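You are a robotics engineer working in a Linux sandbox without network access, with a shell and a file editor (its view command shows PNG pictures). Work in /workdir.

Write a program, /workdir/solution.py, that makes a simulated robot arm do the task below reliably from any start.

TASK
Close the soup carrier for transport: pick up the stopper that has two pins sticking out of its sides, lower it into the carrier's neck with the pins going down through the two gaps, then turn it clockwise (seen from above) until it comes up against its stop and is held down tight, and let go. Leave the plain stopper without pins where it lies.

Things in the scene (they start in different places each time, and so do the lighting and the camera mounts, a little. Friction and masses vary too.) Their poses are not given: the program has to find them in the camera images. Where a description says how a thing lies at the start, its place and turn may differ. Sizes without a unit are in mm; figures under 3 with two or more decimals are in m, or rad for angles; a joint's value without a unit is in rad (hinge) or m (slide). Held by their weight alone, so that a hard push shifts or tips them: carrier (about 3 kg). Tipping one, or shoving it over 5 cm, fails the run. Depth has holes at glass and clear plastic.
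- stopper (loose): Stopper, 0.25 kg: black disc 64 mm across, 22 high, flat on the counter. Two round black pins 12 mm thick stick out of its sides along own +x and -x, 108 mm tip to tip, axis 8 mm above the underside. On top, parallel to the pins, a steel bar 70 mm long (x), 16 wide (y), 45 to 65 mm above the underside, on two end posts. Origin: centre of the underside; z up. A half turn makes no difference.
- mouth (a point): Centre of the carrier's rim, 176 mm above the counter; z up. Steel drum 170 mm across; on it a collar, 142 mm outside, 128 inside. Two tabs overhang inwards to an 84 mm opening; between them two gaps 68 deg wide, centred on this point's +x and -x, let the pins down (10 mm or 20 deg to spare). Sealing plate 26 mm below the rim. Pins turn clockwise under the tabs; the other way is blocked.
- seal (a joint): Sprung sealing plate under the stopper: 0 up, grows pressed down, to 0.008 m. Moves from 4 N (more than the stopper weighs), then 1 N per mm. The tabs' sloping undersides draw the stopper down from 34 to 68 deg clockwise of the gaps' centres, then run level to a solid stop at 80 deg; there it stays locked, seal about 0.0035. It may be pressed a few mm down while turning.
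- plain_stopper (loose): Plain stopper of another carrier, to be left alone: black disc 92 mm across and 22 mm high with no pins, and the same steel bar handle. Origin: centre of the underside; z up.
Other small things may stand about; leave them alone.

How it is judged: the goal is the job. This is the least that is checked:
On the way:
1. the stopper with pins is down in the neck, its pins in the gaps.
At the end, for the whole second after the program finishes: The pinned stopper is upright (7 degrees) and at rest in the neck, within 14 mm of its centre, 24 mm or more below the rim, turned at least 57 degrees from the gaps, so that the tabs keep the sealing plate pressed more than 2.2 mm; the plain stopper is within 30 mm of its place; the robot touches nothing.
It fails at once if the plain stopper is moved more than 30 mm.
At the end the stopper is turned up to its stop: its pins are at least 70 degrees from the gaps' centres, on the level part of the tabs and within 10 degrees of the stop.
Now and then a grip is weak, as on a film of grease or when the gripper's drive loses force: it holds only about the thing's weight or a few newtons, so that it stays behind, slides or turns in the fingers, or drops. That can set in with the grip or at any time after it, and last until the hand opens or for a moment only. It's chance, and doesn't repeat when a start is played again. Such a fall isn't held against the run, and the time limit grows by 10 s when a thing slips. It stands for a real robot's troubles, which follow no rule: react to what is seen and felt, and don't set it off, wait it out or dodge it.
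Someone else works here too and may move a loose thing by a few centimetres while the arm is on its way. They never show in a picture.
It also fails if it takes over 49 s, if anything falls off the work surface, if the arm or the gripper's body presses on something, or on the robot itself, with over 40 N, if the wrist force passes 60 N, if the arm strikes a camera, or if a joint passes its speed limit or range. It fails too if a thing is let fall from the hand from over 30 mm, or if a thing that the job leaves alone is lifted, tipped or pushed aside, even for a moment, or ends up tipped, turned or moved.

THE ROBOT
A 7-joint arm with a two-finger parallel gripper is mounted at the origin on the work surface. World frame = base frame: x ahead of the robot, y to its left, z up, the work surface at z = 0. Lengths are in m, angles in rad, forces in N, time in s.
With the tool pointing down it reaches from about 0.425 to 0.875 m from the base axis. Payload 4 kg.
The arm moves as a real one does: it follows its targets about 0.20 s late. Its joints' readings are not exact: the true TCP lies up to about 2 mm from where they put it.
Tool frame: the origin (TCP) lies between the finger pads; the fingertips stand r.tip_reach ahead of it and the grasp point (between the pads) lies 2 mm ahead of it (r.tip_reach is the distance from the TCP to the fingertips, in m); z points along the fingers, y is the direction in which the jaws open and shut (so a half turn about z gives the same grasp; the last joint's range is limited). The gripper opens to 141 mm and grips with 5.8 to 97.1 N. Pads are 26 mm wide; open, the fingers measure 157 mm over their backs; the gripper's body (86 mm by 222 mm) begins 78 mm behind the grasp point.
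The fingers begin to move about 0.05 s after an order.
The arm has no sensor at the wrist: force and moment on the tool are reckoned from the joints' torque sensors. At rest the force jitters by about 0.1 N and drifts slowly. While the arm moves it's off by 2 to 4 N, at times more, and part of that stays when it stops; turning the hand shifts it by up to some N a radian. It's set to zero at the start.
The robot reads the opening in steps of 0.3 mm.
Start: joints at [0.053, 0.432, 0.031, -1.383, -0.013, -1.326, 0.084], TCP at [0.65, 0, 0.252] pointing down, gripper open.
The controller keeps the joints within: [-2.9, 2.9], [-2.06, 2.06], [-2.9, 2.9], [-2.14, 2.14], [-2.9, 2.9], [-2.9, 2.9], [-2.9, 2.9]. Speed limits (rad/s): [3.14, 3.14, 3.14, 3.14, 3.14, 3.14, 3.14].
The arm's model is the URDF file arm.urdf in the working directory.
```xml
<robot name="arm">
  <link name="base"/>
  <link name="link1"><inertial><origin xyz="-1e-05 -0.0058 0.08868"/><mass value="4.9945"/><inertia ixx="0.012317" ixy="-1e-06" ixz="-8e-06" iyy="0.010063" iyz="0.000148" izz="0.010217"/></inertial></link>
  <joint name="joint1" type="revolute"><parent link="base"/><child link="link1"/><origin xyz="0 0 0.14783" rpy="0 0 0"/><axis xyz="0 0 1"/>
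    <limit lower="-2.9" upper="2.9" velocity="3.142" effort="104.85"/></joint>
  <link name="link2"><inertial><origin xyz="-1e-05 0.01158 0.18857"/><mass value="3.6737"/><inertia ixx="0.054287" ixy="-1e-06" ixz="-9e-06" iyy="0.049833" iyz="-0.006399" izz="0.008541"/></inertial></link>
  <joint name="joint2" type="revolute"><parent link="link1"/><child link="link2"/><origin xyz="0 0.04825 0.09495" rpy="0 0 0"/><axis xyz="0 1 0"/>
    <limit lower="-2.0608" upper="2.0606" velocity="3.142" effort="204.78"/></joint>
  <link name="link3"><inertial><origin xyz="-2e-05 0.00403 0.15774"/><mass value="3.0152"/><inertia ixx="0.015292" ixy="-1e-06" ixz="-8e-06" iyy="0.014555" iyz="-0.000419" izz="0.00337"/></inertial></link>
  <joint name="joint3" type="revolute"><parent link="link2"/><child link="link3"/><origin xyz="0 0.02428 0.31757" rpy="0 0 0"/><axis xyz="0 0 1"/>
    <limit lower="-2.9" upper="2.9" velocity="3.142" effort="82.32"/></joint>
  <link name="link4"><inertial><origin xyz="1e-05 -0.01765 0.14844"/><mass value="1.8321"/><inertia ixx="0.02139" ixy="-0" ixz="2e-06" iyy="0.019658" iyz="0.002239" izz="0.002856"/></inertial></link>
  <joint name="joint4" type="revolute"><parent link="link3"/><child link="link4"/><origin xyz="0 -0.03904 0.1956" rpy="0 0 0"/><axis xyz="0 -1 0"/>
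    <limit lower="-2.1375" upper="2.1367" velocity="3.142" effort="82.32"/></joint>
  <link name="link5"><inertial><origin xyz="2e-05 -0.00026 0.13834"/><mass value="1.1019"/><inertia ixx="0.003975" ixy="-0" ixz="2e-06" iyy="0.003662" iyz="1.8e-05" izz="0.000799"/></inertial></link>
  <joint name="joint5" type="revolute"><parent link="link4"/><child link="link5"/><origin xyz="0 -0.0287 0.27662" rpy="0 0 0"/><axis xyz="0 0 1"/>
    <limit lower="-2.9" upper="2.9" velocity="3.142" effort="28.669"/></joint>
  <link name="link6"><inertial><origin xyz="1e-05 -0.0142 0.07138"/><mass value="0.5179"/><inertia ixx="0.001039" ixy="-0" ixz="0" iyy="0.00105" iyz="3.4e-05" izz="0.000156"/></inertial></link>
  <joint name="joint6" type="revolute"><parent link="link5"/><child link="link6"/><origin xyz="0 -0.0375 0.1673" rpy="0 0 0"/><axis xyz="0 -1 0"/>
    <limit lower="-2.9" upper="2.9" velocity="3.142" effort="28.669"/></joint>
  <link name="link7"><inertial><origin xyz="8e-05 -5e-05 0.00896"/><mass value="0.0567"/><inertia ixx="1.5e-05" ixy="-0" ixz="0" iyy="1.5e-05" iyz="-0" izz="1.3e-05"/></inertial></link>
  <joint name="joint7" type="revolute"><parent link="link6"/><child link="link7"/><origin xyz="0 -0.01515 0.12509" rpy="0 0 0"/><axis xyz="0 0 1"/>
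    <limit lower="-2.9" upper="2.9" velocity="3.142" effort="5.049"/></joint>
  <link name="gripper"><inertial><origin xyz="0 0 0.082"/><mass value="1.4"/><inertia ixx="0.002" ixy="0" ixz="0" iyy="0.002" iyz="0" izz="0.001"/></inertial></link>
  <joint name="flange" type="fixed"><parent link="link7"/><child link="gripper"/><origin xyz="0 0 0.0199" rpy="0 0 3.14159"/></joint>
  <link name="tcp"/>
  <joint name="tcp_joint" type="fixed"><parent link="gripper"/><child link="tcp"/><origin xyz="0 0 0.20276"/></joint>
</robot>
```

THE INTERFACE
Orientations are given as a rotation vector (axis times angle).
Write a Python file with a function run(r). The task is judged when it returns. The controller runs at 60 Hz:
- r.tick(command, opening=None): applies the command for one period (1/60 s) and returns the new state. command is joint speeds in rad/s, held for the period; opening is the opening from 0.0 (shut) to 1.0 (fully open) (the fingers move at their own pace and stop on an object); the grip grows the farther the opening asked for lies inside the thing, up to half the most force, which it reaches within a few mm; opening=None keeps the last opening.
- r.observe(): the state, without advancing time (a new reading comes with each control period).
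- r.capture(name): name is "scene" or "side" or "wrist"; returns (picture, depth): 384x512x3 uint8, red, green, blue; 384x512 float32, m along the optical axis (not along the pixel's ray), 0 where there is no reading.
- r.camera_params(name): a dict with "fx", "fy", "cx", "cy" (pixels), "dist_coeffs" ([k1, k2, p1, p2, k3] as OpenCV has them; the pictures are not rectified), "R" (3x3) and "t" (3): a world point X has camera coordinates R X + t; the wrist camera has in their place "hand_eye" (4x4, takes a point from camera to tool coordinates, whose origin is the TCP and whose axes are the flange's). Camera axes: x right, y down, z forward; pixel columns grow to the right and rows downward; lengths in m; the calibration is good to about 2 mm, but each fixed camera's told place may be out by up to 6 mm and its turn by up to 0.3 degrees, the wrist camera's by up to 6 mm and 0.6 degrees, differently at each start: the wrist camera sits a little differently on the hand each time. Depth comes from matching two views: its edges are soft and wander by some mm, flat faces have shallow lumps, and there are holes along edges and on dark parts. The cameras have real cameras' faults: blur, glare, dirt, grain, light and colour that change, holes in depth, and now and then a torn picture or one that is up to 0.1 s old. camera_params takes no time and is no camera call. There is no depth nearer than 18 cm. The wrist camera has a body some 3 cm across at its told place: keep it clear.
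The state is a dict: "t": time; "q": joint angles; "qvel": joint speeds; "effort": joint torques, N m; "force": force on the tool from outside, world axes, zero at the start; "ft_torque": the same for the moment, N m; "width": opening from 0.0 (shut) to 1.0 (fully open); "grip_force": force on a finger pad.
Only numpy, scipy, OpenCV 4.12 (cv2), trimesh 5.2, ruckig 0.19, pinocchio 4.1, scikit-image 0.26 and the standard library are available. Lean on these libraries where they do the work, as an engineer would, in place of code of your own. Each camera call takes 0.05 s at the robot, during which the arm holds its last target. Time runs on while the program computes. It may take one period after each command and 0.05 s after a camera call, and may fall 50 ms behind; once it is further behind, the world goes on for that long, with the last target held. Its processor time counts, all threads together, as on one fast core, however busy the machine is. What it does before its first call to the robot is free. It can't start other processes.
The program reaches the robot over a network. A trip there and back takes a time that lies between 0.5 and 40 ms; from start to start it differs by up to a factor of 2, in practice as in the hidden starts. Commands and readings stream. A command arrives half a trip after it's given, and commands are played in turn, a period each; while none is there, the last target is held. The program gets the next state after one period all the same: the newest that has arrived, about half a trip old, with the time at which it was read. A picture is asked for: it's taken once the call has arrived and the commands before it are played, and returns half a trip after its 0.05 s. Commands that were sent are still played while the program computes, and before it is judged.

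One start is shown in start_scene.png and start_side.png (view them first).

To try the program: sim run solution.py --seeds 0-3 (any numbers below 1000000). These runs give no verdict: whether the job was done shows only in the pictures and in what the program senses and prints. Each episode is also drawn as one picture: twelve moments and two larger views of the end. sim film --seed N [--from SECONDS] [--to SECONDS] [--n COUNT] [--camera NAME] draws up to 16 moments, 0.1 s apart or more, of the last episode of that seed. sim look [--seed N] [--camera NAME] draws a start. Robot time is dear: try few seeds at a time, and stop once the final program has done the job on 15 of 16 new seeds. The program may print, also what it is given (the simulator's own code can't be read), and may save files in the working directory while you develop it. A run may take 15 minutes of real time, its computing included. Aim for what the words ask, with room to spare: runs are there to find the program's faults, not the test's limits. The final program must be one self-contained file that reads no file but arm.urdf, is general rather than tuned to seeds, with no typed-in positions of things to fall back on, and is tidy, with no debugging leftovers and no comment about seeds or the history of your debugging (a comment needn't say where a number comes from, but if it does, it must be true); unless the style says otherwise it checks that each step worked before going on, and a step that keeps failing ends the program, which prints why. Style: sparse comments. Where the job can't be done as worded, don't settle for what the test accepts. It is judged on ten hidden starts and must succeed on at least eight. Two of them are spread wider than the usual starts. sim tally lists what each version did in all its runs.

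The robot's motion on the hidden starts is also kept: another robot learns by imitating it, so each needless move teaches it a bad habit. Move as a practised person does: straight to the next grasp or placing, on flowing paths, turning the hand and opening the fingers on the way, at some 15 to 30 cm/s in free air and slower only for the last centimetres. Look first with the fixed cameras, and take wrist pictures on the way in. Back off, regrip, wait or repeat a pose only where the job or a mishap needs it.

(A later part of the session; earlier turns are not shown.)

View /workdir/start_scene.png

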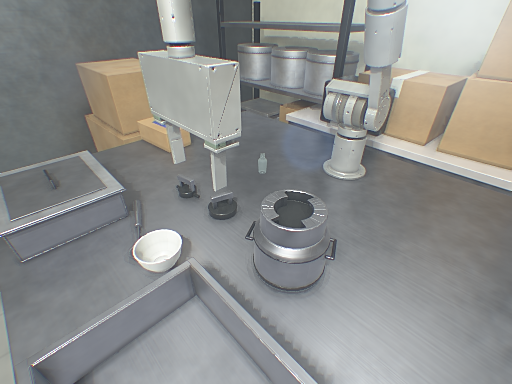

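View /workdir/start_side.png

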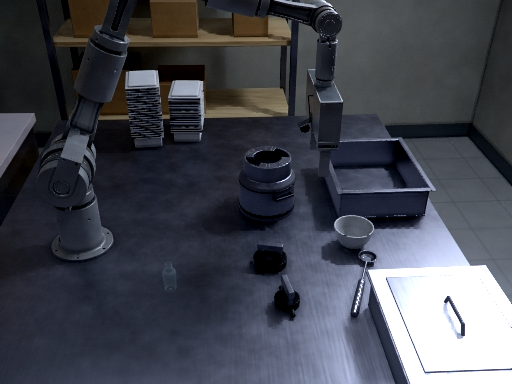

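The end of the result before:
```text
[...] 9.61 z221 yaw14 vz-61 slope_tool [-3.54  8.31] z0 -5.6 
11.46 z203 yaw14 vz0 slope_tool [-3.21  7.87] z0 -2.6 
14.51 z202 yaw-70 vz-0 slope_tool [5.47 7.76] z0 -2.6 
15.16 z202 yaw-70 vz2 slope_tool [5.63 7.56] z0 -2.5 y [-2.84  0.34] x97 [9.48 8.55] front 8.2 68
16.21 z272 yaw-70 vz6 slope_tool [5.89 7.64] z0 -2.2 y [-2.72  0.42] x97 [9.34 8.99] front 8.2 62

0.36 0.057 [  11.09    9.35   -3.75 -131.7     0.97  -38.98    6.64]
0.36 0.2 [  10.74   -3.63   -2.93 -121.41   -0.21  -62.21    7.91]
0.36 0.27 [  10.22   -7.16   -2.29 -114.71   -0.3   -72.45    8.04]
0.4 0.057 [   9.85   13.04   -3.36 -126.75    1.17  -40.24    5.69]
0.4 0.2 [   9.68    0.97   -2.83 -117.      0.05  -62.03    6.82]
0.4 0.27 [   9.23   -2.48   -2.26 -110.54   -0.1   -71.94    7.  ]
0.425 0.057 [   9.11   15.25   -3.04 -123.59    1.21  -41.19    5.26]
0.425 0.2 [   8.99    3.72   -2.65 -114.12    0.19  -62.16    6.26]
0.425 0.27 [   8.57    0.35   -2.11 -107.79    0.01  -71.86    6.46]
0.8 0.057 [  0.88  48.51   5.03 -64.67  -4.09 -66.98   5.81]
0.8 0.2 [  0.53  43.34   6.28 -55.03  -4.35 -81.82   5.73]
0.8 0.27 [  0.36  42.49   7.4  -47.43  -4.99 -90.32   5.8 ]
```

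```bash
cd /workdir; cat > solution.py <<'E'
"""Close the soup carrier: put the pinned stopper into the neck and turn it to its stop.

A pose is [x, y, z, tilt about x, tilt about y, yaw]. The hand frame is the TCP
frame flipped about x, so that it is z-up like the stopper it holds.
"""
import itertools
from pathlib import Path

import cv2
import numpy as np
import pinocchio as pin
from scipy import ndimage
from scipy.optimize import least_squares

DT = 1 / 60
DEG = np.pi / 180
FLIP = np.diag([1.0, -1.0, -1.0, 1.0])
UP = np.array([0, 0, 1.0, 0, 0, 0])

RIM_Z, PLATE_DEPTH, DRUM_R = 0.176, 0.026, 0.085
DISC_R, DISC_TOP, PIN_REACH = 0.032, 0.022, 0.054
BAR_LENGTH, BAR_WIDTH, BAR_TOP = 0.070, 0.016, 0.065
JAW_SPAN, PAD_HALF_WIDTH = 0.141, 0.013
STOP_ANGLE = 80 * DEG

GRIP_Z = 0.057          # TCP above the stopper's underside
HOVER = 0.032           # TCP above the grasp, fingertips still clear of the bar
CARRY_Z = RIM_Z + 0.03  # underside of the carried stopper
PRESS = 0.0043          # a little deeper than the tabs hold the plate
FIRM_GRIP = 30.0
SPEED, TURN_RATE = 0.2, 1.1
CELL = 0.004
ATTEMPTS = 6


class Mishap(Exception):
    """A step failed in a way that letting go and looking again can mend."""


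class GiveUp(Exception):
    """The job can't go on."""


# Geometry

def matrix(pose):
    T = np.eye(4)
    T[:3, :3] = pin.exp3(np.array([pose[3], pose[4], 0.0])) @ pin.exp3(np.array([0.0, 0.0, pose[5]]))
    T[:3, 3] = pose[:3]
    return T


def pose_of(T, near_yaw=0.0):
    axis = np.array([-T[1, 2], T[0, 2], 0.0])
    tilt = axis / max(np.linalg.norm(axis), 1e-9) * np.arctan2(np.linalg.norm(axis), T[2, 2])
    R = pin.exp3(-tilt) @ T[:3, :3]
    return np.r_[T[:3, 3], tilt[:2], near_yaw + wrap(np.arctan2(R[1, 0], R[0, 0]) - near_yaw, 2 * np.pi)]


def wrap(angle, period=np.pi):
    return (angle + period / 2) % period - period / 2


def into(T, points):
    return (points - T[:3, 3]) @ T[:3, :3]


def apart(a, b):
    return np.hypot(a[..., 0] - b[0], a[..., 1] - b[1])


def tilt_of(pose):
    return np.hypot(pose[3], pose[4])


def thin(points, count):
    return points[::1 + len(points) // count]


def rim_outline(p):
    r = np.hypot(p[:, 0], p[:, 1])
    gap = np.abs(p[:, 0]) * np.sin(34 * DEG) - np.abs(p[:, 1]) * np.cos(34 * DEG)
    return np.maximum.reduce([r - 0.071, 0.042 - r, np.minimum(0.064 - r, gap)])


def bar_outline(p):
    return np.maximum(np.abs(p[:, 0]) - BAR_LENGTH / 2, np.abs(p[:, 1]) - BAR_WIDTH / 2)


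def disc_outline(p):
    return np.hypot(p[:, 0], p[:, 1]) - DISC_R


def stopper_distance(p):
    x, y, z = np.abs(p[:, 0]), np.abs(p[:, 1]), p[:, 2]
    return np.minimum.reduce([np.maximum(bar_outline(p), np.abs(z - 0.055) - 0.010),
                              np.maximum(disc_outline(p), np.abs(z - 0.011) - 0.011),
                              np.maximum(np.hypot(y, z - 0.008) - 0.006, x - PIN_REACH)])


def box_distance(p, centre, half):
    return np.linalg.norm(np.maximum(np.abs(p - centre) - half, 0), axis=1)


# Vision

def pixel_rays(cam):
    K = np.array([[cam["fx"], 0, cam["cx"]], [0, cam["fy"], cam["cy"]], [0, 0, 1]])
    uv = np.mgrid[:384, :512][::-1].reshape(2, -1).T.astype(np.float32)
    xy = cv2.undistortPoints(uv[:, None], K, np.asarray(cam["dist_coeffs"], float))[:, 0]
    return np.c_[xy, np.ones(len(xy), np.float32)]


def camera_points(rays, depth):
    seen = np.flatnonzero(depth > 0)
    return rays[seen] * depth.ravel()[seen, None]


def levelling(points, pivot):
    """The small rigid motion about pivot that lays the counter, as seen, onto z = 0."""
    radius = np.hypot(points[:, 0], points[:, 1])
    p = points[(np.abs(points[:, 2]) < 0.04) & (radius > 0.2) & (radius < 1.0)]
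    T = np.eye(4)
    if len(p) < 100:
        return T
    A = np.c_[p[:, :2] - pivot[:2], np.ones(len(p))]
    plane = np.array([0, 0, np.median(p[:, 2])])
    for tolerance in (0.008, 0.005, 0.003):
        near = np.abs(A @ plane - p[:, 2]) < tolerance
        plane = np.linalg.lstsq(A[near], p[near, 2], rcond=None)[0]
    T[:3, :3] = pin.exp3(np.array([-plane[1], plane[0], 0.0]))
    T[:3, 3] = pivot - T[:3, :3] @ pivot - [0, 0, plane[2]]
    return T


class View:
    """One depth picture as world points, levelled on the counter."""

    def __init__(self, points, camera, hand, width, on_wrist):
        sample = into(np.linalg.inv(camera), thin(points, 4000))
        pivot = hand[:3, 3] if on_wrist else np.r_[hand[:2, 3], 0]
        level = levelling(sample, pivot)
        camera = level @ camera
        self.hand = level @ hand if on_wrist else hand
        self.on_wrist, self.width, self.eye = on_wrist, width, camera[:3, 3]
        self.points = into(np.linalg.inv(camera).astype(np.float32), points)
        self.raised = self.without_hand(self.points[self.points[:, 2] > 0.006])

    def without_hand(self, points):
        x, y, z = into(self.hand, points).T
        x, y = np.abs(x), np.abs(y) - self.width / 2
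        fingers = (x < 0.02) & (y > -0.001) & (y < 0.02) & (z > -0.018) & (z < 0.04)
        body = (x < 0.11) & (y < 0.13) & (z > 0.03)
        return points[~(fingers | body)]

    def passes(self, T, height, radius, beyond=0.008):
        """Where rays went freely through the plane z = height of frame T, near its z axis."""
        centre = T[:3, 3] + height * T[:3, 2]
        normal = T[:3, 2].astype(np.float32)
        ahead = self.points @ normal - centre @ normal
        eye_height = (self.eye - centre) @ normal
        through = np.flatnonzero(ahead < -beyond)
        eye = self.eye.astype(np.float32)
        share = (eye_height / (eye_height - ahead[through])).astype(np.float32)
        p = (self.points[through] - eye) * share[:, None] + (eye - centre).astype(np.float32)
        return p[np.einsum("ij,ij->i", p, p) < radius ** 2] + centre


def cells(points):
    index = ((points[:, :2] + [0, 1]) / CELL).astype(int)
    return tuple(np.clip(index, 0, [249, 499]).T)


def occupancy(points):
    grid = np.zeros((250, 500), np.float32)
    grid[cells(points)] = 1
    return grid


def robust_fit(residuals, start, scale):
    return least_squares(residuals, start, loss="cauchy", f_scale=0.002, x_scale=scale,
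                         ftol=1e-3, max_nfev=10).x


def find_carrier(views):
    """Rough place of the mouth, from the ring of the rim and the wall of the drum."""
    p = np.vstack([v.raised for v in views])
    r = np.hypot(*np.mgrid[-30:31, -30:31]) * CELL
    ring = 1.0 * ((r > 0.042) & (r < 0.072)) - ((r < 0.036) | (r > 0.08))
    wall = 1.0 * (np.abs(r - DRUM_R) < 0.006) - (r < 0.07)
    score = (cv2.filter2D(occupancy(p[np.abs(p[:, 2] - RIM_Z) < 0.008]), -1, ring)
             + cv2.filter2D(occupancy(p[(p[:, 2] > 0.03) & (p[:, 2] < 0.1)]), -1, wall))
    xy = (np.array(np.unravel_index(score.argmax(), score.shape)) + 0.5) * CELL - [0, 1]
    return np.r_[xy, RIM_Z, 0, 0, 0]


def fit_mouth(views, guess):
    """Pose of the mouth, x through the gaps: rim points lie inside its outline, free rays outside."""
    top = np.vstack([v.raised for v in views])
    r = apart(top, guess)
    top = top[(r > 0.04) & (r < 0.09) & (np.abs(top[:, 2] - RIM_Z) < 0.007)]
    if len(top) < 150:
        return None
    height = np.median(top[:, 2])
    top = thin(top, 1200)
    free = thin(np.vstack([v.passes(matrix(np.r_[guess[:2], height, 0, 0, 0]), 0, 0.09) for v in views]), 1500)
    points, side = np.vstack([top, free]), np.r_[np.ones(len(top)), -np.ones(len(free))]

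    def pose(v):
        return np.r_[v[:2], height, 0, 0, v[2]]

    def residuals(v):
        return np.maximum(0, side * rim_outline(into(matrix(pose(v)), points)) + 0.0005)

    starts = [np.r_[guess[:2], yaw] for yaw in np.arange(0, np.pi, 12 * DEG)]
    best = robust_fit(residuals, min(starts, key=lambda v: np.minimum(residuals(v), 0.005).sum()), [1, 1, 20])
    return pose(best) if np.mean(residuals(best) > 0.004) < 0.1 else None


def loose_points(views, mouth):
    """Raised points that are not the carrier's."""
    p = np.vstack([v.raised for v in views])
    r, z = apart(p, mouth), p[:, 2]
    in_opening = (r < 0.040) & (z > RIM_Z - 0.018)
    drum = (r < DRUM_R + 0.006) & (z < RIM_Z + 0.006) & ~in_opening
    handles = (r < 0.13) & (z > 0.08) & (z < 0.15)
    return p[~(drum | handles) & (z < 0.3)]


def bar_guesses(points, mouth):
    """A stopper pose for each bar-sized blob, on the counter or on top of the carrier."""
    z = points[:, 2]
    p = points[np.where(apart(points, mouth) < DRUM_R, z > RIM_Z + 0.02, z > 0.044)]
    labels = ndimage.label(cv2.dilate(occupancy(p), np.ones((2, 2))), np.ones((3, 3)))[0][cells(p)]
    for label in np.flatnonzero(np.bincount(labels) >= 30):
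        blob = p[labels == label]
        variance, axes = np.linalg.eigh(np.cov(blob[:, :2].T))
        if 0.01 ** 2 < variance[1] < 0.032 ** 2 and variance[0] < 0.016 ** 2:
            base = np.percentile(blob[:, 2], 75) - BAR_TOP
            yield np.r_[np.median(blob[:, :2], axis=0), base, 0, 0, np.arctan2(axes[1, 1], axes[0, 1])]


def fit_stopper(views, points, frame, starts, scale):
    """Fit the stopper's shape; frame maps the free parameters to its 4x4 pose.

    Returns the parameters and the share of the evidence that agrees with them.
    """
    points = points[np.linalg.norm(into(frame(starts[0]), points) - [0, 0, 0.03], axis=1) < 0.07]
    if len(points) < 60:
        return starts[0], 0.0
    points = thin(points, 900)
    v = min(starts, key=lambda s: np.minimum(np.abs(stopper_distance(into(frame(s), points))), 0.006).sum())
    outlines = (bar_outline, disc_outline)
    free = [thin(np.vstack([view.passes(frame(v), height, 0.05) for view in views]), 900)
            for height in (BAR_TOP - 0.001, DISC_TOP - 0.001)]

    def residuals(v):
        T = frame(v)
        return np.concatenate([stopper_distance(into(T, points))]
                              + [np.minimum(0, outline(into(T, p)) - 0.0005) for outline, p in zip(outlines, free)])

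    v = robust_fit(residuals, v, scale)
    wrong = np.abs(residuals(v)) > 0.004
    return v, (~wrong[:len(points)]).sum() / (len(points) + wrong[len(points):].sum())


def narrow_disc(views, points, pose):
    """Share of free rays in the ring that only the plain stopper's disc fills."""
    T = matrix(pose)

    def in_ring(p):
        return (np.abs(np.hypot(p[:, 0], p[:, 1]) - 0.04) < 0.004) & (np.abs(p[:, 1]) > 0.01)

    p = into(T, points[apart(points, pose) < 0.06])
    filled = np.sum(in_ring(p) & (np.abs(p[:, 2] - DISC_TOP) < 0.009))
    free = sum(in_ring(into(T, view.passes(T, DISC_TOP, 0.044, beyond=0.011))).sum() for view in views)
    return free / (free + filled + 5)


def find_stopper(views, mouth, near=None):
    """Pose of the pinned stopper, or None. Only the wrist camera is fine enough to tell its tilt."""
    points = loose_points(views, mouth)
    close_up = all(v.on_wrist for v in views)
    axes = [0, 1, 2, 3, 4, 5] if close_up else [0, 1, 2, 5]
    basis, scale = np.eye(6)[:, axes], np.array([1, 1, 1, 20, 20, 20])[axes]
    found = []
    for guess in bar_guesses(points, mouth):
        if near is not None and apart(guess, near) > 0.09:
            continue
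        starts = [guess]
        if close_up:
            about_bar = matrix([0, 0, BAR_TOP, 0, 0, 0])
            leans = [matrix([0, 0, 0, a * DEG, b * DEG, 0]) for a in (0, -20, 20) for b in (0, -20, 20)]
            starts = [pose_of(matrix(guess) @ about_bar @ lean @ np.linalg.inv(about_bar)) for lean in leans]
        v, agreement = fit_stopper(views, points, lambda v: matrix(basis @ v), [s[axes] for s in starts], scale)
        pose = basis @ v
        on_support = pose[2] > -0.012 and (pose[2] < 0.035 or apart(pose, mouth) < DRUM_R)
        narrow = narrow_disc(views, points, pose)
        if on_support and agreement > (0.7 if close_up else 0.4) and narrow > 0.4:
            found.append((agreement * narrow, pose))
    if not found:
        return None
    pose = max(found, key=lambda f: f[0])[1]
    if tilt_of(pose) < 4 * DEG:
        pose[3:5] = 0
    return pose


def fit_grip(view, mouth, grip):
    """The stopper's frame in the hand, or None. Between the pads it can only slide and pitch."""
    def moved(v):
        return matrix([v[0], 0, v[1], 0, v[2], 0]) @ grip

    starts = [np.array([0, -slide, pitch * DEG]) for slide in (0, 0.006, 0.012, 0.018) for pitch in (0, -15, 15)]
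    v, agreement = fit_stopper([view], loose_points([view], mouth), lambda v: view.hand @ moved(v),
                               starts, [1, 1, 20])
    return moved(v) if agreement > 0.6 else None


# Motion

class Arm:
    """Moves the hand along a sum of overlapping smooth strokes, so corrections blend in on the way."""

    def __init__(self, r):
        urdf = Path("arm.urdf") if Path("arm.urdf").exists() else Path(__file__).with_name("arm.urdf")
        self.model = pin.buildModelFromUrdf(str(urdf))
        self.data = self.model.createData()
        self.tcp = self.model.getFrameId("tcp")
        self.r = r
        self.state = r.observe()
        self.q = np.array(self.state["q"], float)
        self.origin = pose_of(self.forward(self.q))
        self.strokes = []
        self.clock = 0.0
        self.opening = JAW_SPAN

    def forward(self, q):
        pin.framesForwardKinematics(self.model, self.data, np.asarray(q, float))
        return self.data.oMf[self.tcp].homogeneous @ FLIP

    @property
    def hand(self):
        return self.forward(self.state["q"])

    @property
    def width(self):
        return self.state["width"] * JAW_SPAN

    @property
    def goal(self):
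        return self.origin + sum(shift for shift, _, _ in self.strokes)

    @property
    def target(self):
        return self.origin + sum(shift * (1 - np.cos(np.pi * np.clip((self.clock - start) / span, 0, 1))) / 2
                                 for shift, start, span in self.strokes)

    @property
    def time_left(self):
        return max([start + span - self.clock for _, start, span in self.strokes] + [0.0])

    def move(self, shift, span=None, delay=0.0):
        span = span or duration(shift)
        self.strokes.append((np.array(shift, float), self.clock + delay, span))
        return delay + span

    def halt(self):
        self.origin, self.strokes = self.target, []

    def yield_to_contact(self):
        self.halt()
        self.move(pose_of(self.hand, self.origin[5]) - self.origin, 0.08)

    def step(self):
        self.clock += DT
        self.origin = self.origin + sum(s[0] for s in self.strokes if s[1] + s[2] <= self.clock)
        self.strokes = [s for s in self.strokes if s[1] + s[2] > self.clock]
        want, have = matrix(self.target), self.forward(self.q)
        error = np.r_[want[:3, 3] - have[:3, 3], pin.log3(want[:3, :3] @ have[:3, :3].T)]
        J = pin.computeFrameJacobian(self.model, self.data, self.q, self.tcp, pin.LOCAL_WORLD_ALIGNED)
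        dq = J.T @ np.linalg.solve(J @ J.T + 1e-4 * np.eye(6), error)
        dq /= max(1.0, np.abs(dq).max() / (2.4 * DT))
        limit = self.model.upperPositionLimit - 0.02
        dq = np.clip(self.q + dq, -limit, limit) - self.q
        self.q += dq
        self.state = self.r.tick(dq / DT, self.opening / JAW_SPAN)

    def run(self, seconds=None, watch=None):
        """Play the strokes, by default to their end. True if watch() cut it short."""
        for _ in range(int(np.ceil((self.time_left if seconds is None else seconds) / DT))):
            self.step()
            if watch and watch():
                return True
        return False

    def yaw_for(self, pose, turn=0.0):
        """Of the yaws half a turn apart, the nearest that leaves the last joint room to turn clockwise."""
        yaw = self.goal[5] + wrap(pose[5] - self.goal[5])
        bearing = np.arctan2(pose[1], pose[0])
        if yaw - turn < bearing - 2.55:
            return yaw + np.pi
        return yaw - np.pi if yaw > bearing + 2.55 else yaw


def duration(shift):
    distance, angle = np.linalg.norm(shift[:3]), np.linalg.norm(shift[3:])
    return max(0.25, distance / SPEED, 2.4 * np.sqrt(distance), angle / TURN_RATE, 0.9 * np.sqrt(angle))


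def sideways(shift):
    return shift * (1 - UP)


# The job

class Job:
    def __init__(self, r):
        self.r = r
        self.arm = Arm(r)
        self.cameras = {name: r.camera_params(name) for name in ("scene", "side", "wrist")}
        self.rays = {name: pixel_rays(cam) for name, cam in self.cameras.items()}
        self.mount = FLIP @ self.cameras["wrist"]["hand_eye"]
        self.mouth = None
        self.obstacles = None
        self.grip = None
        self.grip_width = BAR_WIDTH

    def look(self, name="wrist"):
        hand = self.arm.hand
        points = camera_points(self.rays[name], self.r.capture(name)[1])
        if name == "wrist":
            camera = hand @ self.mount
        else:
            camera = np.eye(4)
            camera[:3, :3], camera[:3, 3] = self.cameras[name]["R"], self.cameras[name]["t"]
            camera = np.linalg.inv(camera)
        return View(points, camera, hand, self.arm.width, name == "wrist")

    def calibrate_wrist(self):
        """Correct the camera's mount: tilt and height from the counter, the rest from the open fingers."""
        hand = self.arm.hand
        for _ in range(3):
            view = self.look()
            mount = np.linalg.inv(hand) @ view.hand @ self.mount
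            p = into(hand, view.points)
            p = p[(p[:, 2] > -0.01) & (np.abs(p[:, 0]) < 0.03)]
            fingers = [p[np.abs(p[:, 1] - side * self.arm.width / 2) < 0.018] for side in (-1, 1)]
            if min(map(len, fingers)) > 40:
                mount[0, 3] -= np.mean([np.percentile(f[:, 0], 97) for f in fingers]) - PAD_HALF_WIDTH
                mount[1, 3] -= np.mean([np.median(f[:, 1]) for f in fingers])
                self.mount = mount
                return
        print("The wrist camera can't see the fingers; using its told mount.")

    def survey(self):
        """Find the carrier and the pinned stopper with the fixed cameras."""
        for _ in range(3):
            views = [self.look("scene"), self.look("side")]
            rough = find_carrier(views)
            for chosen in (views[:1], views):
                mouth = fit_mouth(chosen, rough)
                if mouth is not None:
                    self.mouth = mouth
                    break
            if self.mouth is None:
                continue
            p = np.vstack([v.raised for v in views])
            collar = [self.mouth[:3] + [0.071 * np.cos(a), 0.071 * np.sin(a), -drop]
                      for a in np.arange(0, 2 * np.pi, 0.1) for drop in (0, 0.02, 0.04)]
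            self.obstacles = np.vstack([p[(p[:, 2] > 0.03) & (p[:, 2] < RIM_Z)], collar])
            stopper = find_stopper(views, self.mouth)
            if stopper is None:
                stopper = find_stopper([self.look()], self.mouth)
            if stopper is not None:
                return stopper
        raise GiveUp("can't find the carrier" if self.mouth is None else "can't find the pinned stopper upright")

    def track(self, stopper):
        """The stopper's pose in a fresh wrist picture; the mouth is updated too if it is there."""
        for _ in range(3):
            view = self.look()
            if apart(stopper, self.mouth) < DRUM_R and not self.update_mouth(view):
                continue
            pose = find_stopper([view], self.mouth, near=stopper)
            if pose is not None:
                return pose
            self.arm.run(0.1)
        raise Mishap("the wrist camera doesn't see the pinned stopper")

    def update_mouth(self, view):
        mouth = fit_mouth([view], self.mouth)
        if mouth is not None:
            self.mouth = mouth
        return mouth is not None

    def in_neck(self, stopper):
        return (apart(stopper, self.mouth) < 0.014 and tilt_of(stopper) < 7 * DEG
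                and stopper[2] < self.mouth[2] - PLATE_DEPTH + 0.003)

    def turned(self, stopper):
        return wrap(self.mouth[5] - stopper[5] - 45 * DEG) + 45 * DEG

    def held(self):
        return pose_of(self.arm.hand @ self.grip)

    def hand_for(self, stopper, turn=0.0):
        """The hand's pose when the stopper, in the chosen grip, is at the given pose or half a turn from it."""
        poses = [pose_of(matrix(stopper + [0, 0, 0, 0, 0, half]) @ np.linalg.inv(self.grip)) for half in (0, np.pi)]
        yaw = self.arm.yaw_for(poses[0], turn)
        pose = min(poses, key=lambda p: abs(wrap(p[5] - yaw, 2 * np.pi)))
        pose[5] = yaw + wrap(pose[5] - yaw, 2 * np.pi)
        return pose

    def grasp_pose(self, stopper):
        turn = STOP_ANGLE - self.turned(stopper) if self.in_neck(stopper) else 0.0
        pose = self.hand_for(stopper, turn)
        # Low down and near the base the elbow runs out of range, unless the wrist leans outwards.
        radius = np.hypot(pose[0], pose[1])
        lean = max(0.0, 0.475 - 0.45 * pose[2] - radius) / 0.33
        pose[3:5] += lean * np.array([-pose[1], pose[0]]) / radius
        return pose

    def choose_grip(self, stopper):
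        """Across the bar, hand upright, if there is room; else by the bar's ends or leaning."""
        p = self.obstacles[apart(self.obstacles, stopper) < 0.25]
        p = p[(apart(p, stopper) > PIN_REACH) & ((apart(p, self.mouth) > 0.06) | (p[:, 2] > 0.13))]
        options = []
        for lean, spin in itertools.product((0, -15, 15, -28, 28), (0, 90)):
            self.grip = matrix([0, 0, 0, 0, lean * DEG, 0]) @ matrix([0, 0, -GRIP_Z, 0, 0, spin * DEG])
            width = BAR_LENGTH if spin else BAR_WIDTH
            local = into(matrix(self.grasp_pose(stopper)), p)
            room = np.minimum(box_distance(local, [0, 0, 0.14], [0.043, 0.111, 0.064]),
                              box_distance(local, [0, 0, 0.03], [PAD_HALF_WIDTH, width / 2 + 0.032, 0.044]))
            options.append((np.sum(room < 0.007), self.grip, width))
            if options[-1][0] < 6:
                break
        _, self.grip, self.grip_width = min(options, key=lambda o: o[0])

    def travel(self, goal, cruise_z):
        """Queue one arc to goal: up if need be, across, down. Returns when the way across ends."""
        arm = self.arm
        start = arm.goal
        across = sideways(goal - start)
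        distance, span = np.linalg.norm(across[:2]), duration(across)
        delay = 0.0
        if distance > 0.05 and start[2] < cruise_z - 0.01:
            rising = arm.move(UP * (cruise_z - start[2]))
            free_way = np.clip((apart(start, self.mouth) - 0.17) / distance, 0, 1)
            delay = max(0.4 * rising, 0.85 * rising - span * np.arccos(1 - 2 * free_way) / np.pi)
        elif start[2] < goal[2] - 0.01:
            delay = 0.8 * arm.move(UP * (goal[2] - start[2]))
        arrival = arm.move(across, span, delay)
        down = UP * (goal[2] - arm.goal[2])
        span = max(duration(down), 1.25 * abs(down[2]) / SPEED)
        arm.move(down, span, max(delay, arrival - 0.4 * span))
        return arrival

    def pick(self, stopper):
        """Take the stopper by its bar, following it with the wrist camera on the way in."""
        arm = self.arm
        self.choose_grip(stopper)
        arm.opening = self.grip_width + 0.048

        def hover():
            pose = self.grasp_pose(stopper)
            pose[:3] += HOVER * matrix(pose)[:3, 2]
            return pose

        def off_target():
            shift = self.grasp_pose(stopper) - arm.goal
            return np.linalg.norm(shift[:2]) + 0.035 * np.linalg.norm(shift[3:])

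        if off_target() > 0.018 or arm.goal[2] > hover()[2]:
            arm.run(self.travel(hover(), CARRY_Z + GRIP_Z - 0.012), self.bump_watch())
            if arm.time_left > 0.5:
                stopper = self.track(stopper)
                arm.move(hover() - arm.goal)
            arm.run(arm.time_left - 0.2, self.bump_watch())
            stopper = self.track(stopper)
            correction = hover() - arm.goal
            wait = arm.move(correction)
            large = np.linalg.norm(correction[:2]) > 0.012 or abs(correction[5]) > 15 * DEG
            arm.move(self.grasp_pose(stopper) - arm.goal, 0.5, wait if large else 0.0)
            arm.run(watch=self.bump_watch())
            stopper = self.track(stopper)
            if off_target() > 0.018:
                raise Mishap("the stopper was moved")
        if off_target() > 0.005 or abs(self.grasp_pose(stopper)[2] - arm.goal[2]) > 0.003:
            arm.move(self.grasp_pose(stopper) - arm.goal)
            arm.run(watch=self.bump_watch())

        arm.opening = 0.0
        arm.run(0.8, lambda: arm.state["grip_force"] > FIRM_GRIP and arm.width < self.grip_width + 0.002)
        arm.run(0.05)
        if abs(arm.width - self.grip_width) > 0.003:
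            raise Mishap("the fingers missed the bar")
        if self.weak():
            raise Mishap("the grip is weak")
        return stopper

    def bump_watch(self):
        recent = []

        def watch():
            recent.append(np.array(self.arm.state["force"]))
            if np.linalg.norm(recent[-1] - recent[max(0, len(recent) - 30)]) > 18:
                self.arm.yield_to_contact()
                self.arm.run()
                raise Mishap("the hand bumped into something")
        return watch

    def weak(self):
        return self.arm.state["grip_force"] < FIRM_GRIP

    def check_held(self):
        if self.arm.width < self.grip_width - 0.004:
            raise Mishap("the stopper slipped out of the fingers")

    def update_grip(self, view):
        grip = fit_grip(view, self.mouth, self.grip)
        if grip is not None:
            self.grip = grip
        return grip is not None

    def lower(self, shift, span, limit):
        """Move down with the stopper. False if it was pushed back with more than limit."""
        arm = self.arm
        force = arm.state["force"][2]

        def blocked():
            self.check_held()
            return arm.state["force"][2] - force > limit

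        if not arm.run(max(arm.move(shift, span), arm.time_left) + 0.12, blocked):
            return True
        arm.yield_to_contact()
        arm.run(0.2)
        return False

    def over_gaps(self, z):
        return self.hand_for(np.r_[self.mouth[:2], z, 0, 0, self.mouth[5]], STOP_ANGLE)

    def carry(self, stopper):
        """Bring the stopper over the gaps; if the grip fails as it lifts, set it down again."""
        arm = self.arm
        start = arm.goal
        goal = self.over_gaps(CARRY_Z)
        arrival = self.travel(goal, goal[2])

        def failing():
            self.check_held()
            return self.weak() and apart(arm.target, start) < 0.012

        if arm.run(arrival - 0.4, failing):
            arm.halt()
            arm.run(0.2, self.check_held)
            self.update_grip(self.look())
            down = self.hand_for(stopper + 0.002 * UP) - arm.goal
            self.lower(down, 1.5 * duration(down), 8)
            raise Mishap("the grip went weak")
        self.update_grip(self.look())
        arm.move(self.over_gaps(RIM_Z + 0.01) - arm.goal, 0.6, 0.15)

    def insert(self):
        """Line the pins up with the gaps, as the wrist camera sees both, and lower them onto the plate."""
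        arm = self.arm
        for _ in range(4):
            arm.run(arm.time_left - 0.1, self.check_held)
            view = self.look()
            if not (self.update_mouth(view) and self.update_grip(view)):
                arm.run(0.2, self.check_held)
                continue
            shift = self.over_gaps(self.mouth[2] - PLATE_DEPTH - PRESS) - arm.goal
            span = arm.move(sideways(shift))
            if np.linalg.norm(shift[:2]) > 0.007 or np.linalg.norm(shift[3:]) > 8 * DEG:
                arm.run(span, self.check_held)
            self.lower(UP * shift[2], max(1.0, -shift[2] / 0.04), 16)
            if self.held()[2] < self.mouth[2] - PLATE_DEPTH + 0.006:
                return
            arm.move(self.over_gaps(RIM_Z + 0.015) - arm.goal)
            arm.run(arm.time_left + 0.2, self.check_held)
        raise GiveUp("can't get the pins down through the gaps")

    def press(self):
        """Centre the stopper that is held in the neck and press the plate down."""
        stopper = self.held()
        seated = np.r_[self.mouth[:2], self.mouth[2] - PLATE_DEPTH - PRESS, 0, 0, stopper[5]]
        self.lower(self.hand_for(seated) - self.arm.goal, 0.35, 16)

    def check_seat(self):
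        """Turning needs the stopper down in the neck and a firm, square grip on it."""
        view = self.look()
        self.update_mouth(view)
        if not self.update_grip(view) or not self.in_neck(self.held()):
            raise Mishap("the stopper is not seated")
        grip = pose_of(self.grip)
        if self.weak() or tilt_of(grip) > 6 * DEG or grip[2] < -GRIP_Z - 0.009 or abs(grip[0]) > 0.012:
            raise Mishap("the grip is too poor to turn with")

    def turn(self):
        """Turn clockwise, holding the stopper centred, until the stop is felt."""
        arm = self.arm
        end_yaw = arm.goal[5] - (STOP_ANGLE - self.turned(self.held()))
        torques, rate, last_drift = [], 0.0, np.zeros(2)
        while arm.goal[5] > end_yaw - 8 * DEG:
            rate = min(rate + 300 * DEG * DT, np.clip(3.5 * (arm.goal[5] - end_yaw - 2 * DEG), 15 * DEG, 80 * DEG))
            # The arm is soft sideways, and friction on the plate would walk the stopper off centre.
            drift = np.clip(self.mouth[:2] - self.held()[:2], -0.005, 0.005)
            arm.origin[:2] += 0.8 * (drift - last_drift) + 3.0 * DT * drift
            arm.origin[5] -= rate * DT
            last_drift = drift
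            arm.step()
            torques.append(arm.state["ft_torque"][2])
            if self.weak() or abs(arm.width - self.grip_width) > 0.003:
                arm.yield_to_contact()
                arm.run(0.15)
                raise Mishap("the grip gave way while turning")
            rise = np.mean(torques[-3:]) - np.median(torques[-40:-15] or torques[:3])
            if rise > 0.9 or (rise > 0.18 and self.turned(self.held()) > STOP_ANGLE - 2.5 * DEG):
                break
        arm.yield_to_contact()
        arm.move([0, 0, 0, 0, 0, -1.2 * DEG], 0.08)
        arm.run(0.15)

    def let_go(self):
        arm = self.arm
        arm.halt()
        arm.opening = self.grip_width + 0.048
        arm.run(0.6, lambda: arm.width > self.grip_width + 0.02)

    def locked(self, stopper):
        return (self.in_neck(stopper) and self.turned(stopper) > STOP_ANGLE - 5 * DEG
                and stopper[2] < self.mouth[2] - PLATE_DEPTH - 0.002)

    def withdraw(self):
        self.arm.move(UP * (CARRY_Z + GRIP_Z - self.arm.goal[2]))
        self.arm.run(self.arm.time_left + 0.15)

    def relocate(self):
        """After a mishap: let go and look for the stopper, first from where the hand is."""
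        self.let_go()
        self.arm.run(0.25)
        view = self.look()
        if apart(self.arm.goal, self.mouth) < DRUM_R:
            self.update_mouth(view)
        stopper = find_stopper([view], self.mouth)
        if stopper is not None:
            return stopper
        self.withdraw()
        return self.survey()

    def close_carrier(self):
        self.calibrate_wrist()
        stopper = self.survey()
        for _ in range(ATTEMPTS):
            try:
                stopper = self.pick(stopper)
                if self.in_neck(stopper):
                    self.press()
                else:
                    self.carry(stopper)
                    self.insert()
                self.check_seat()
                self.turn()
                stopper = self.held()
                self.let_go()
                self.withdraw()
                stopper = self.track(stopper)
                if self.locked(stopper):
                    return stopper
                print(f"Not locked yet: turned {self.turned(stopper) / DEG:.0f} deg.")
            except Mishap as mishap:
                print(f"At {self.arm.state['t']:.1f} s {mishap}; looking again.")
                stopper = self.relocate()
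        raise GiveUp(f"the stopper is not locked after {ATTEMPTS} attempts")


def run(r):
    job = Job(r)
    try:
        stopper = job.close_carrier()
    except GiveUp as reason:
        print(f"Stopped: {reason}.")
        return
    print(f"Locked: turned {job.turned(stopper) / DEG:.1f} deg, {1000 * (job.mouth[2] - stopper[2]):.1f} mm below "
          f"the rim, {1000 * apart(stopper, job.mouth):.1f} mm off centre.")
E
cat > dev/t3.py <<'E'
import sys;sys.path.insert(0,'.')
import solution as S,pickle,glob,time,numpy as np
np.set_printoptions(precision=4,suppress=True,linewidth=200)
_f=S.fit_stopper;_n=S.narrow_disc
def f(*a):
    t=time.process_time();o=_f(*a);print('      fit',o[0],round(o[1],2),f'{time.process_time()-t:.3f}s');return o
def n(*a):
    o=_n(*a);print('      narrow',round(o,2));return o
S.fit_stopper=f;S.narrow_disc=n
class R:
    def camera_params(s,n):return s.par[n]
    def observe(s):return s.st
    def capture(s,n):return s.pic[n]
if __name__=='__main__':
  for g in sorted(glob.glob('data/g*.pkl')):
    d=pickle.load(open(g,'rb'));r=R();r.st=d['s'];C=('scene','side','wrist');r.par={c:d[c+'_p'] for c in C};r.pic={c:d[c][0] for c in C}
    t=time.process_time();j=S.Job(r);j.calibrate_wrist();s=j.survey();j.choose_grip(s);print(g,s,j.mouth,S.pose_of(j.grip),time.process_time()-t)
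  for g in('r17798824','r17801640','r17798305'):
    d=pickle.load(open(f'data/{g}.pkl','rb'));r=R();r.par=d['par'];r.st=d['caps'][0][2];r.pic={c[0]:c[4] for c in d['caps'][:3]}
    j=S.Job(r);j.calibrate_wrist();s=j.survey();j.choose_grip(s);print(g,s,j.mouth)
    for nm,i,a,b,pic in d['caps'][3:-1]:
        j.arm.state=a;r.pic[nm]=pic;t=time.process_time();v=j.look();print(f"  t={a['t']:.2f} view {time.process_time()-t:.3f}")
        if S.apart(v.hand[:3,3],j.mouth)<.08: t=time.process_time();print('    mouth',j.update_mouth(v),j.mouth,f'{time.process_time()-t:.3f}')
        t=time.process_time()
        if a['width']<.15:
            o=S.fit_grip(v,j.mouth,j.grip);print('    grip',o if o is None else S.pose_of(o),f'{time.process_time()-t:.3f}')
        else:
            o=S.find_stopper([v],j.mouth,v.hand[:3,3]);print('    stopper',o,o is not None and np.degrees(j.turned(o)),f'{time.process_time()-t:.3f}')
E
OMP_NUM_THREADS=1 OPENBLAS_NUM_THREADS=1 python dev/t3.py
```

```text
      fit [ 0.528  -0.0698  0.0021  1.9296] 0.46 0.028s
      narrow 0.08
      fit [ 0.592  -0.3869 -0.0034  2.7634] 0.61 0.024s
      narrow 0.74
      fit [ 0.645  -0.0496  0.2041  1.2448] 0.11 0.031s
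      narrow 0.96
data/g17482641.pkl [ 0.592  -0.3869 -0.0034  0.      0.      2.7634] [0.4194 0.2007 0.1754 0.     0.     0.1586] [ 0.     0.    -0.057 -0.     0.     0.   ] 0.25698627500000004
      fit [ 0.471  -0.2782 -0.0007  2.3076] 0.64 0.030s
      narrow 0.83
      fit [ 0.5458 -0.0856 -0.      2.2346] 0.49 0.027s
      narrow 0.12
data/g17482644.pkl [ 0.471  -0.2782 -0.0007  0.      0.      2.3076] [0.5738 0.1582 0.1743 0.     0.     0.2456] [ 0.     0.    -0.057 -0.     0.     0.   ] 0.20407226499999997
      fit [ 0.4234 -0.0922 -0.0004  3.0739] 0.39 0.025s
      narrow 0.11
      fit [ 0.5025  0.1472  0.009  -2.9102] 0.48 0.027s
      narrow 0.94
      fit [ 0.5349 -0.4253  0.0012  1.8858] 0.65 0.024s
      narrow 0.87
data/g17482650.pkl [ 0.5349 -0.4253  0.0012  0.      0.      1.8858] [0.4813 0.2281 0.1743 0.     0.     0.7275] [ 0.     0.    -0.057 -0.     0.     0.   ] 0.22964642600000018
      fit [ 0.1302  0.5726  0.1312 -2.9741] 0.27 0.029s
      narrow 0.42
      fit [0.1194 0.6448 0.1787 1.4373] 0.38 0.028s
      narrow 0.0
      fit [ 0.4495 -0.7874  0.0153  1.6036] 0.36 0.023s
      narrow 0.76
      fit [ 0.5009 -0.1244  0.0002 -2.7607] 0.39 0.022s
      narrow 0.1
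      fit [ 0.5755 -0.3936 -0.0026  2.7312] 0.58 0.023s
      narrow 0.55
      fit [0.6395 0.0594 0.2059 1.4893] 0.0 0.003s
      narrow 0.98
      fit [0.8584 1.7192 0.0159 1.1525] 0.39 0.021s
      narrow 0.17
data/g17482721.pkl [ 0.5755 -0.3936 -0.0026  0.      0.      2.7312] [0.5255 0.2007 0.1743 0.     0.     1.0889] [ 0.     0.    -0.057 -0.     0.     0.   ] 0.35106053400000015
      fit [ 0.446  -0.788  -0.0042  1.7482] 0.43 0.023s
      narrow 0.44
      fit [ 0.4826 -0.2658  0.0016  2.6199] 0.42 0.024s
      narrow 0.08
      fit [ 0.5208 -0.0948  0.0001  1.8131] 0.67 0.022s
      narrow 0.92
data/g17485892.pkl [ 0.5208 -0.0948  0.0001  0.      0.      1.8131] [0.4818 0.1186 0.1744 0.     0.     0.4353] [ 0.     0.    -0.057 -0.     0.     0.   ] 0.21483204700000003
      fit [ 0.4907 -0.0963  0.0005  2.8348] 0.42 0.023s
      narrow 0.08
      fit [ 0.5252 -0.2995 -0.0023  1.9017] 0.62 0.025s
      narrow 0.87
data/g17486215.pkl [ 0.5252 -0.2995 -0.0023  0.      0.      1.9017] [0.4528 0.2664 0.175  0.     0.     0.2067] [ 0.     0.    -0.057 -0.     0.     0.   ] 0.18079534899999983
      fit [ 0.5142 -0.3076  0.0036  0.8846] 0.43 0.024s
      narrow 0.14
      fit [ 0.656  -0.1789 -0.0012  1.6699] 0.64 0.023s
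      narrow 0.94
data/g17486848.pkl [ 0.656  -0.1789 -0.0012  0.      0.      1.6699] [0.5982 0.2712 0.1743 0.     0.     0.5343] [ 0.     0.    -0.057 -0.     0.     0.   ] 0.18057817899999984
      fit [ 0.4386 -0.0572  0.0009  2.6332] 0.46 0.022s
      narrow 0.2
      fit [ 0.4137 -0.6046  0.0082  2.0561] 0.2 0.024s
      narrow 0.8
      fit [ 0.4383 -0.8057  0.016   1.6681] 0.5 0.024s
      narrow 0.64
      fit [ 0.521  -0.299   0.0005 -2.9915] 0.62 0.025s
      narrow 0.79
      fit [0.6463 0.0342 0.2116 1.7267] 0.39 0.029s
      narrow 0.96
data/g17486886.pkl [ 0.521  -0.299   0.0005  0.      0.     -2.9915] [0.4842 0.2702 0.175  0.     0.     0.3691] [ 0.     0.    -0.057 -0.     0.     0.   ] 0.27912453300000006
      fit [ 0.5298 -0.064   0.0003  1.9451] 0.42 0.027s
      narrow 0.04
      fit [ 0.5905 -0.3876 -0.0036  2.8084] 0.62 0.025s
      narrow 0.8
      fit [ 0.655  -0.0538  0.2029  1.1771] 0.0 0.003s
      narrow 0.97
r17798824 [ 0.5905 -0.3876 -0.0036  0.      0.      2.8084] [0.4196 0.2005 0.1754 0.     0.     0.1624]
  t=2.21 view 0.005
      fit [ 0.5928 -0.3923 -0.0003 -0.0016  0.0018  2.8969] 0.97 0.015s
      narrow 0.99
    stopper [ 0.5928 -0.3923 -0.0003  0.      0.      2.8969] 23.32430497872598 0.025
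  t=2.56 view 0.005
      fit [ 0.5922 -0.3919 -0.0002 -0.      0.004   2.8925] 0.96 0.014s
      narrow 0.99
    stopper [ 0.5922 -0.3919 -0.0002  0.      0.      2.8925] 23.57387872732866 0.024
  t=2.91 view 0.004
      fit [ 0.5923 -0.3921 -0.0002 -0.0028  0.0025  2.8896] 0.97 0.015s
      narrow 0.99
    stopper [ 0.5923 -0.3921 -0.0002  0.      0.      2.8896] 23.744202130050564 0.021
  t=4.26 view 0.004
      fit [ 0.5924 -0.3917 -0.0002  0.0003  0.0023  2.8887] 0.95 0.016s
      narrow 0.99
    stopper [ 0.5924 -0.3917 -0.0002  0.      0.      2.8887] 23.792820284464003 0.023
  t=5.32 view 0.004
      fit [-0.0007 -0.0013  0.0116] 0.98 0.014s
    grip [-0.0013  0.     -0.0583 -0.      0.0116  0.    ] 0.014
  t=6.07 view 0.004
      fit [-0.0007 -0.0012  0.0114] 0.98 0.013s
    grip [-0.0013  0.     -0.0582 -0.      0.0114  0.    ] 0.014
  t=9.10 view 0.005
    mouth True [0.4227 0.2003 0.1757 0.     0.     0.1744] 0.010
      fit [-0.0005 -0.0011  0.0139] 0.96 0.014s
    grip [-0.0013  0.     -0.0581 -0.      0.0139  0.    ] 0.015
  t=9.85 view 0.005
    mouth True [0.4231 0.2019 0.1757 0.     0.     0.1721] 0.009
      fit [-0.0006 -0.0011  0.0124] 0.96 0.014s
    grip [-0.0013  0.     -0.0581 -0.      0.0124  0.    ] 0.015
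  t=10.60 view 0.005
    mouth True [0.4222 0.2021 0.1757 0.     0.     0.166 ] 0.010
      fit [-0.0006 -0.0011  0.0116] 0.97 0.014s
    grip [-0.0012  0.     -0.0581 -0.      0.0116  0.    ] 0.015
  t=12.45 view 0.004
    mouth True [0.423  0.2018 0.1757 0.     0.     0.1738] 0.009
      fit [-0.0008 -0.001   0.0133] 0.97 0.013s
    grip [-0.0015  0.     -0.058  -0.      0.0133  0.    ] 0.014
  t=15.50 view 0.005
    mouth True [0.4228 0.203  0.1755 0.     0.     0.0323] 0.010
      fit [-0.0006 -0.001   0.0124] 0.98 0.013s
    grip [-0.0013  0.     -0.0579 -0.      0.0124  0.    ] 0.014
  t=16.15 view 0.005
    mouth True [0.4229 0.2027 0.1755 0.     0.     0.0981] 0.011
      fit [ 0.4249  0.1945  0.1461  0.0031 -0.0004  1.8633] 0.96 0.017s
      narrow 0.97
    stopper [0.4249 0.1945 0.1461 0.     0.     1.8633] 78.86275253427362 0.025
  t=17.20 view 0.005
    mouth True [0.4228 0.2021 0.1751 0.     0.     0.0636] 0.011
      fit [ 0.4248  0.1943  0.1457  0.0012 -0.0004  1.8792] 0.96 0.017s
      narrow 0.99
    stopper [0.4248 0.1943 0.1457 0.     0.     1.8792] 75.97288482225642 0.026
      fit [0.0248 0.1417 0.2031 1.7252] 0.08 0.033s
      narrow 0.93
      fit [ 0.4495 -0.7874  0.0153  1.6036] 0.36 0.025s
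      narrow 0.76
      fit [ 0.5009 -0.1245  0.0005 -2.7019] 0.43 0.025s
      narrow 0.14
      fit [ 0.5771 -0.3928 -0.0021  2.7837] 0.66 0.025s
      narrow 0.7
      fit [0.8613 1.7171 0.0145 1.1856] 0.32 0.023s
      narrow 0.0
r17801640 [ 0.5771 -0.3928 -0.0021  0.      0.      2.7837] [0.5247 0.2009 0.1743 0.     0.     1.0773]
  t=2.25 view 0.005
      fit [ 0.5739 -0.3908 -0.0001  0.0015  0.0042  2.7704] 0.97 0.015s
      narrow 0.99
    stopper [ 0.5739 -0.3908 -0.0001  0.      0.      2.7704] 82.99316588325298 0.025
  t=2.60 view 0.005
      fit [ 0.5737 -0.3906 -0.      0.0001  0.0047  2.7613] 0.95 0.016s
      narrow 0.99
    stopper [ 0.5737 -0.3906 -0.      0.      0.      2.7613] 83.51319804134641 0.025
  t=2.95 view 0.004
      fit [ 0.5739 -0.39   -0.      0.0015  0.0058  2.7602] 0.95 0.014s
      narrow 0.99
    stopper [ 0.5739 -0.39   -0.      0.      0.      2.7602] 83.5774457094637 0.021
  t=4.30 view 0.004
      fit [ 0.574  -0.3901 -0.      0.0026  0.0004  2.762 ] 0.95 0.016s
      narrow 0.99
    stopper [ 0.574  -0.3901 -0.      0.      0.      2.762 ] 83.47394344317357 0.023
  t=5.35 view 0.004
      fit [-0.0008 -0.0005  0.0146] 0.99 0.013s
    grip [-0.0017  0.     -0.0575 -0.      0.0146  0.    ] 0.013
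  t=6.11 view 0.004
      fit [-0.0228 -0.0021  0.084 ] 0.8 0.016s
    grip [-0.0276  0.     -0.0589 -0.      0.084   0.    ] 0.016
  t=9.03 view 0.005
    mouth True [0.5208 0.199  0.1759 0.     0.     1.1024] 0.011
      fit [0. 0. 0.] 0.0 0.001s
    grip None 0.001
  t=9.78 view 0.005
    mouth True [0.5207 0.1996 0.1757 0.     0.     1.1056] 0.010
      fit [0. 0. 0.] 0.0 0.001s
    grip None 0.001
  t=10.53 view 0.005
    mouth True [0.5209 0.1998 0.1757 0.     0.     1.1093] 0.010
      fit [0. 0. 0.] 0.0 0.001s
    grip None 0.001
  t=12.38 view 0.005
    mouth True [0.5207 0.1997 0.1756 0.     0.     1.1144] 0.011
      fit [0. 0. 0.] 0.0 0.001s
    grip None 0.001
  t=15.43 view 0.005
    mouth True [0.5212 0.1997 0.1762 0.     0.     1.0967] 0.010
      fit [0. 0. 0.] 0.0 0.001s
    grip None 0.001
  t=16.07 view 0.005
    mouth True [0.5212 0.1996 0.1762 0.     0.     1.1102] 0.010
    stopper None False 0.003
  t=17.12 view 0.005
    mouth True [0.5215 0.2    0.1762 0.     0.     1.1   ] 0.009
    stopper None False 0.003
      fit [ 0.4701 -0.2795  0.0004  2.3895] 0.66 0.025s
      narrow 0.81
      fit [ 0.5434 -0.085  -0.0001  2.4229] 0.51 0.024s
      narrow 0.11
r17798305 [ 0.4701 -0.2795  0.0004  0.      0.      2.3895] [0.5738 0.1582 0.1743 0.     0.     0.2456]
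  t=1.92 view 0.005
      fit [ 0.4811 -0.2996 -0.0001  0.0029  0.0069  2.3769] 0.98 0.016s
      narrow 0.99
    stopper [ 0.4811 -0.2996 -0.0001  0.      0.      2.3769] 57.88238990263337 0.025
  t=2.27 view 0.004
      fit [ 0.4801 -0.2992 -0.0001 -0.0037  0.0094  2.3987] 0.97 0.018s
      narrow 0.99
    stopper [ 0.4801 -0.2992 -0.0001  0.      0.      2.3987] 56.63600512123175 0.026
  t=2.62 view 0.004
      fit [ 0.4804 -0.2989 -0.0001  0.0043  0.0017  2.3878] 0.96 0.015s
      narrow 0.99
    stopper [ 0.4804 -0.2989 -0.0001  0.      0.      2.3878] 57.258519196382686 0.023
  t=3.97 view 0.004
      fit [ 0.4805 -0.2986 -0.     -0.0022  0.0013  2.3917] 0.96 0.017s
      narrow 0.99
    stopper [ 0.4805 -0.2986 -0.      0.      0.      2.3917] 57.034590868824054 0.024
  t=5.02 view 0.005
      fit [-0.0012 -0.0006  0.0142] 0.98 0.014s
    grip [-0.002   0.     -0.0576 -0.      0.0142  0.    ] 0.015
  t=5.78 view 0.004
      fit [-0.0011 -0.0006  0.0162] 0.97 0.015s
    grip [-0.002   0.     -0.0576 -0.      0.0162  0.    ] 0.015
  t=8.06 view 0.005
    mouth True [0.5732 0.1532 0.1759 0.     0.     0.2425] 0.010
      fit [-0.0009 -0.0006  0.0182] 0.97 0.014s
    grip [-0.002   0.     -0.0576 -0.      0.0182  0.    ] 0.015
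  t=8.81 view 0.005
    mouth True [0.5729 0.1544 0.1758 0.     0.     0.2329] 0.009
      fit [-0.0011 -0.0007  0.0163] 0.96 0.014s
    grip [-0.0021  0.     -0.0577 -0.      0.0163  0.    ] 0.015
  t=9.56 view 0.005
    mouth True [0.5729 0.1545 0.1758 0.     0.     0.2358] 0.009
      fit [-0.001  -0.0008  0.0126] 0.97 0.014s
    grip [-0.0017  0.     -0.0578 -0.      0.0126  0.    ] 0.015
  t=11.41 view 0.005
    mouth True [0.573  0.1541 0.1758 0.     0.     0.2398] 0.010
      fit [-0.0012 -0.0006  0.0113] 0.97 0.013s
    grip [-0.0018  0.     -0.0576 -0.      0.0113  0.    ] 0.014
  t=14.46 view 0.005
    mouth True [0.5723 0.1549 0.1745 0.     0.     0.0977] 0.010
      fit [-0.0008 -0.0005  0.0188] 0.98 0.013s
    grip [-0.0018  0.     -0.0575 -0.      0.0188  0.    ] 0.014
  t=15.11 view 0.005
    mouth True [0.5719 0.1544 0.1745 0.     0.     0.1289] 0.010
      fit [ 0.5741  0.1479  0.145  -0.0011  0.0023  1.918 ] 0.97 0.017s
      narrow 0.97
    stopper [0.5741 0.1479 0.145  0.     0.     1.918 ] 77.48718356872796 0.026
  t=16.16 view 0.005
    mouth True [0.5722 0.154  0.1745 0.     0.     0.1252] 0.010
      fit [ 0.5741  0.1474  0.1451 -0.0056  0.0012  1.9144] 0.97 0.016s
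      narrow 0.99
    stopper [0.5741 0.1474 0.1451 0.     0.     1.9144] 77.48767908688076 0.026
```

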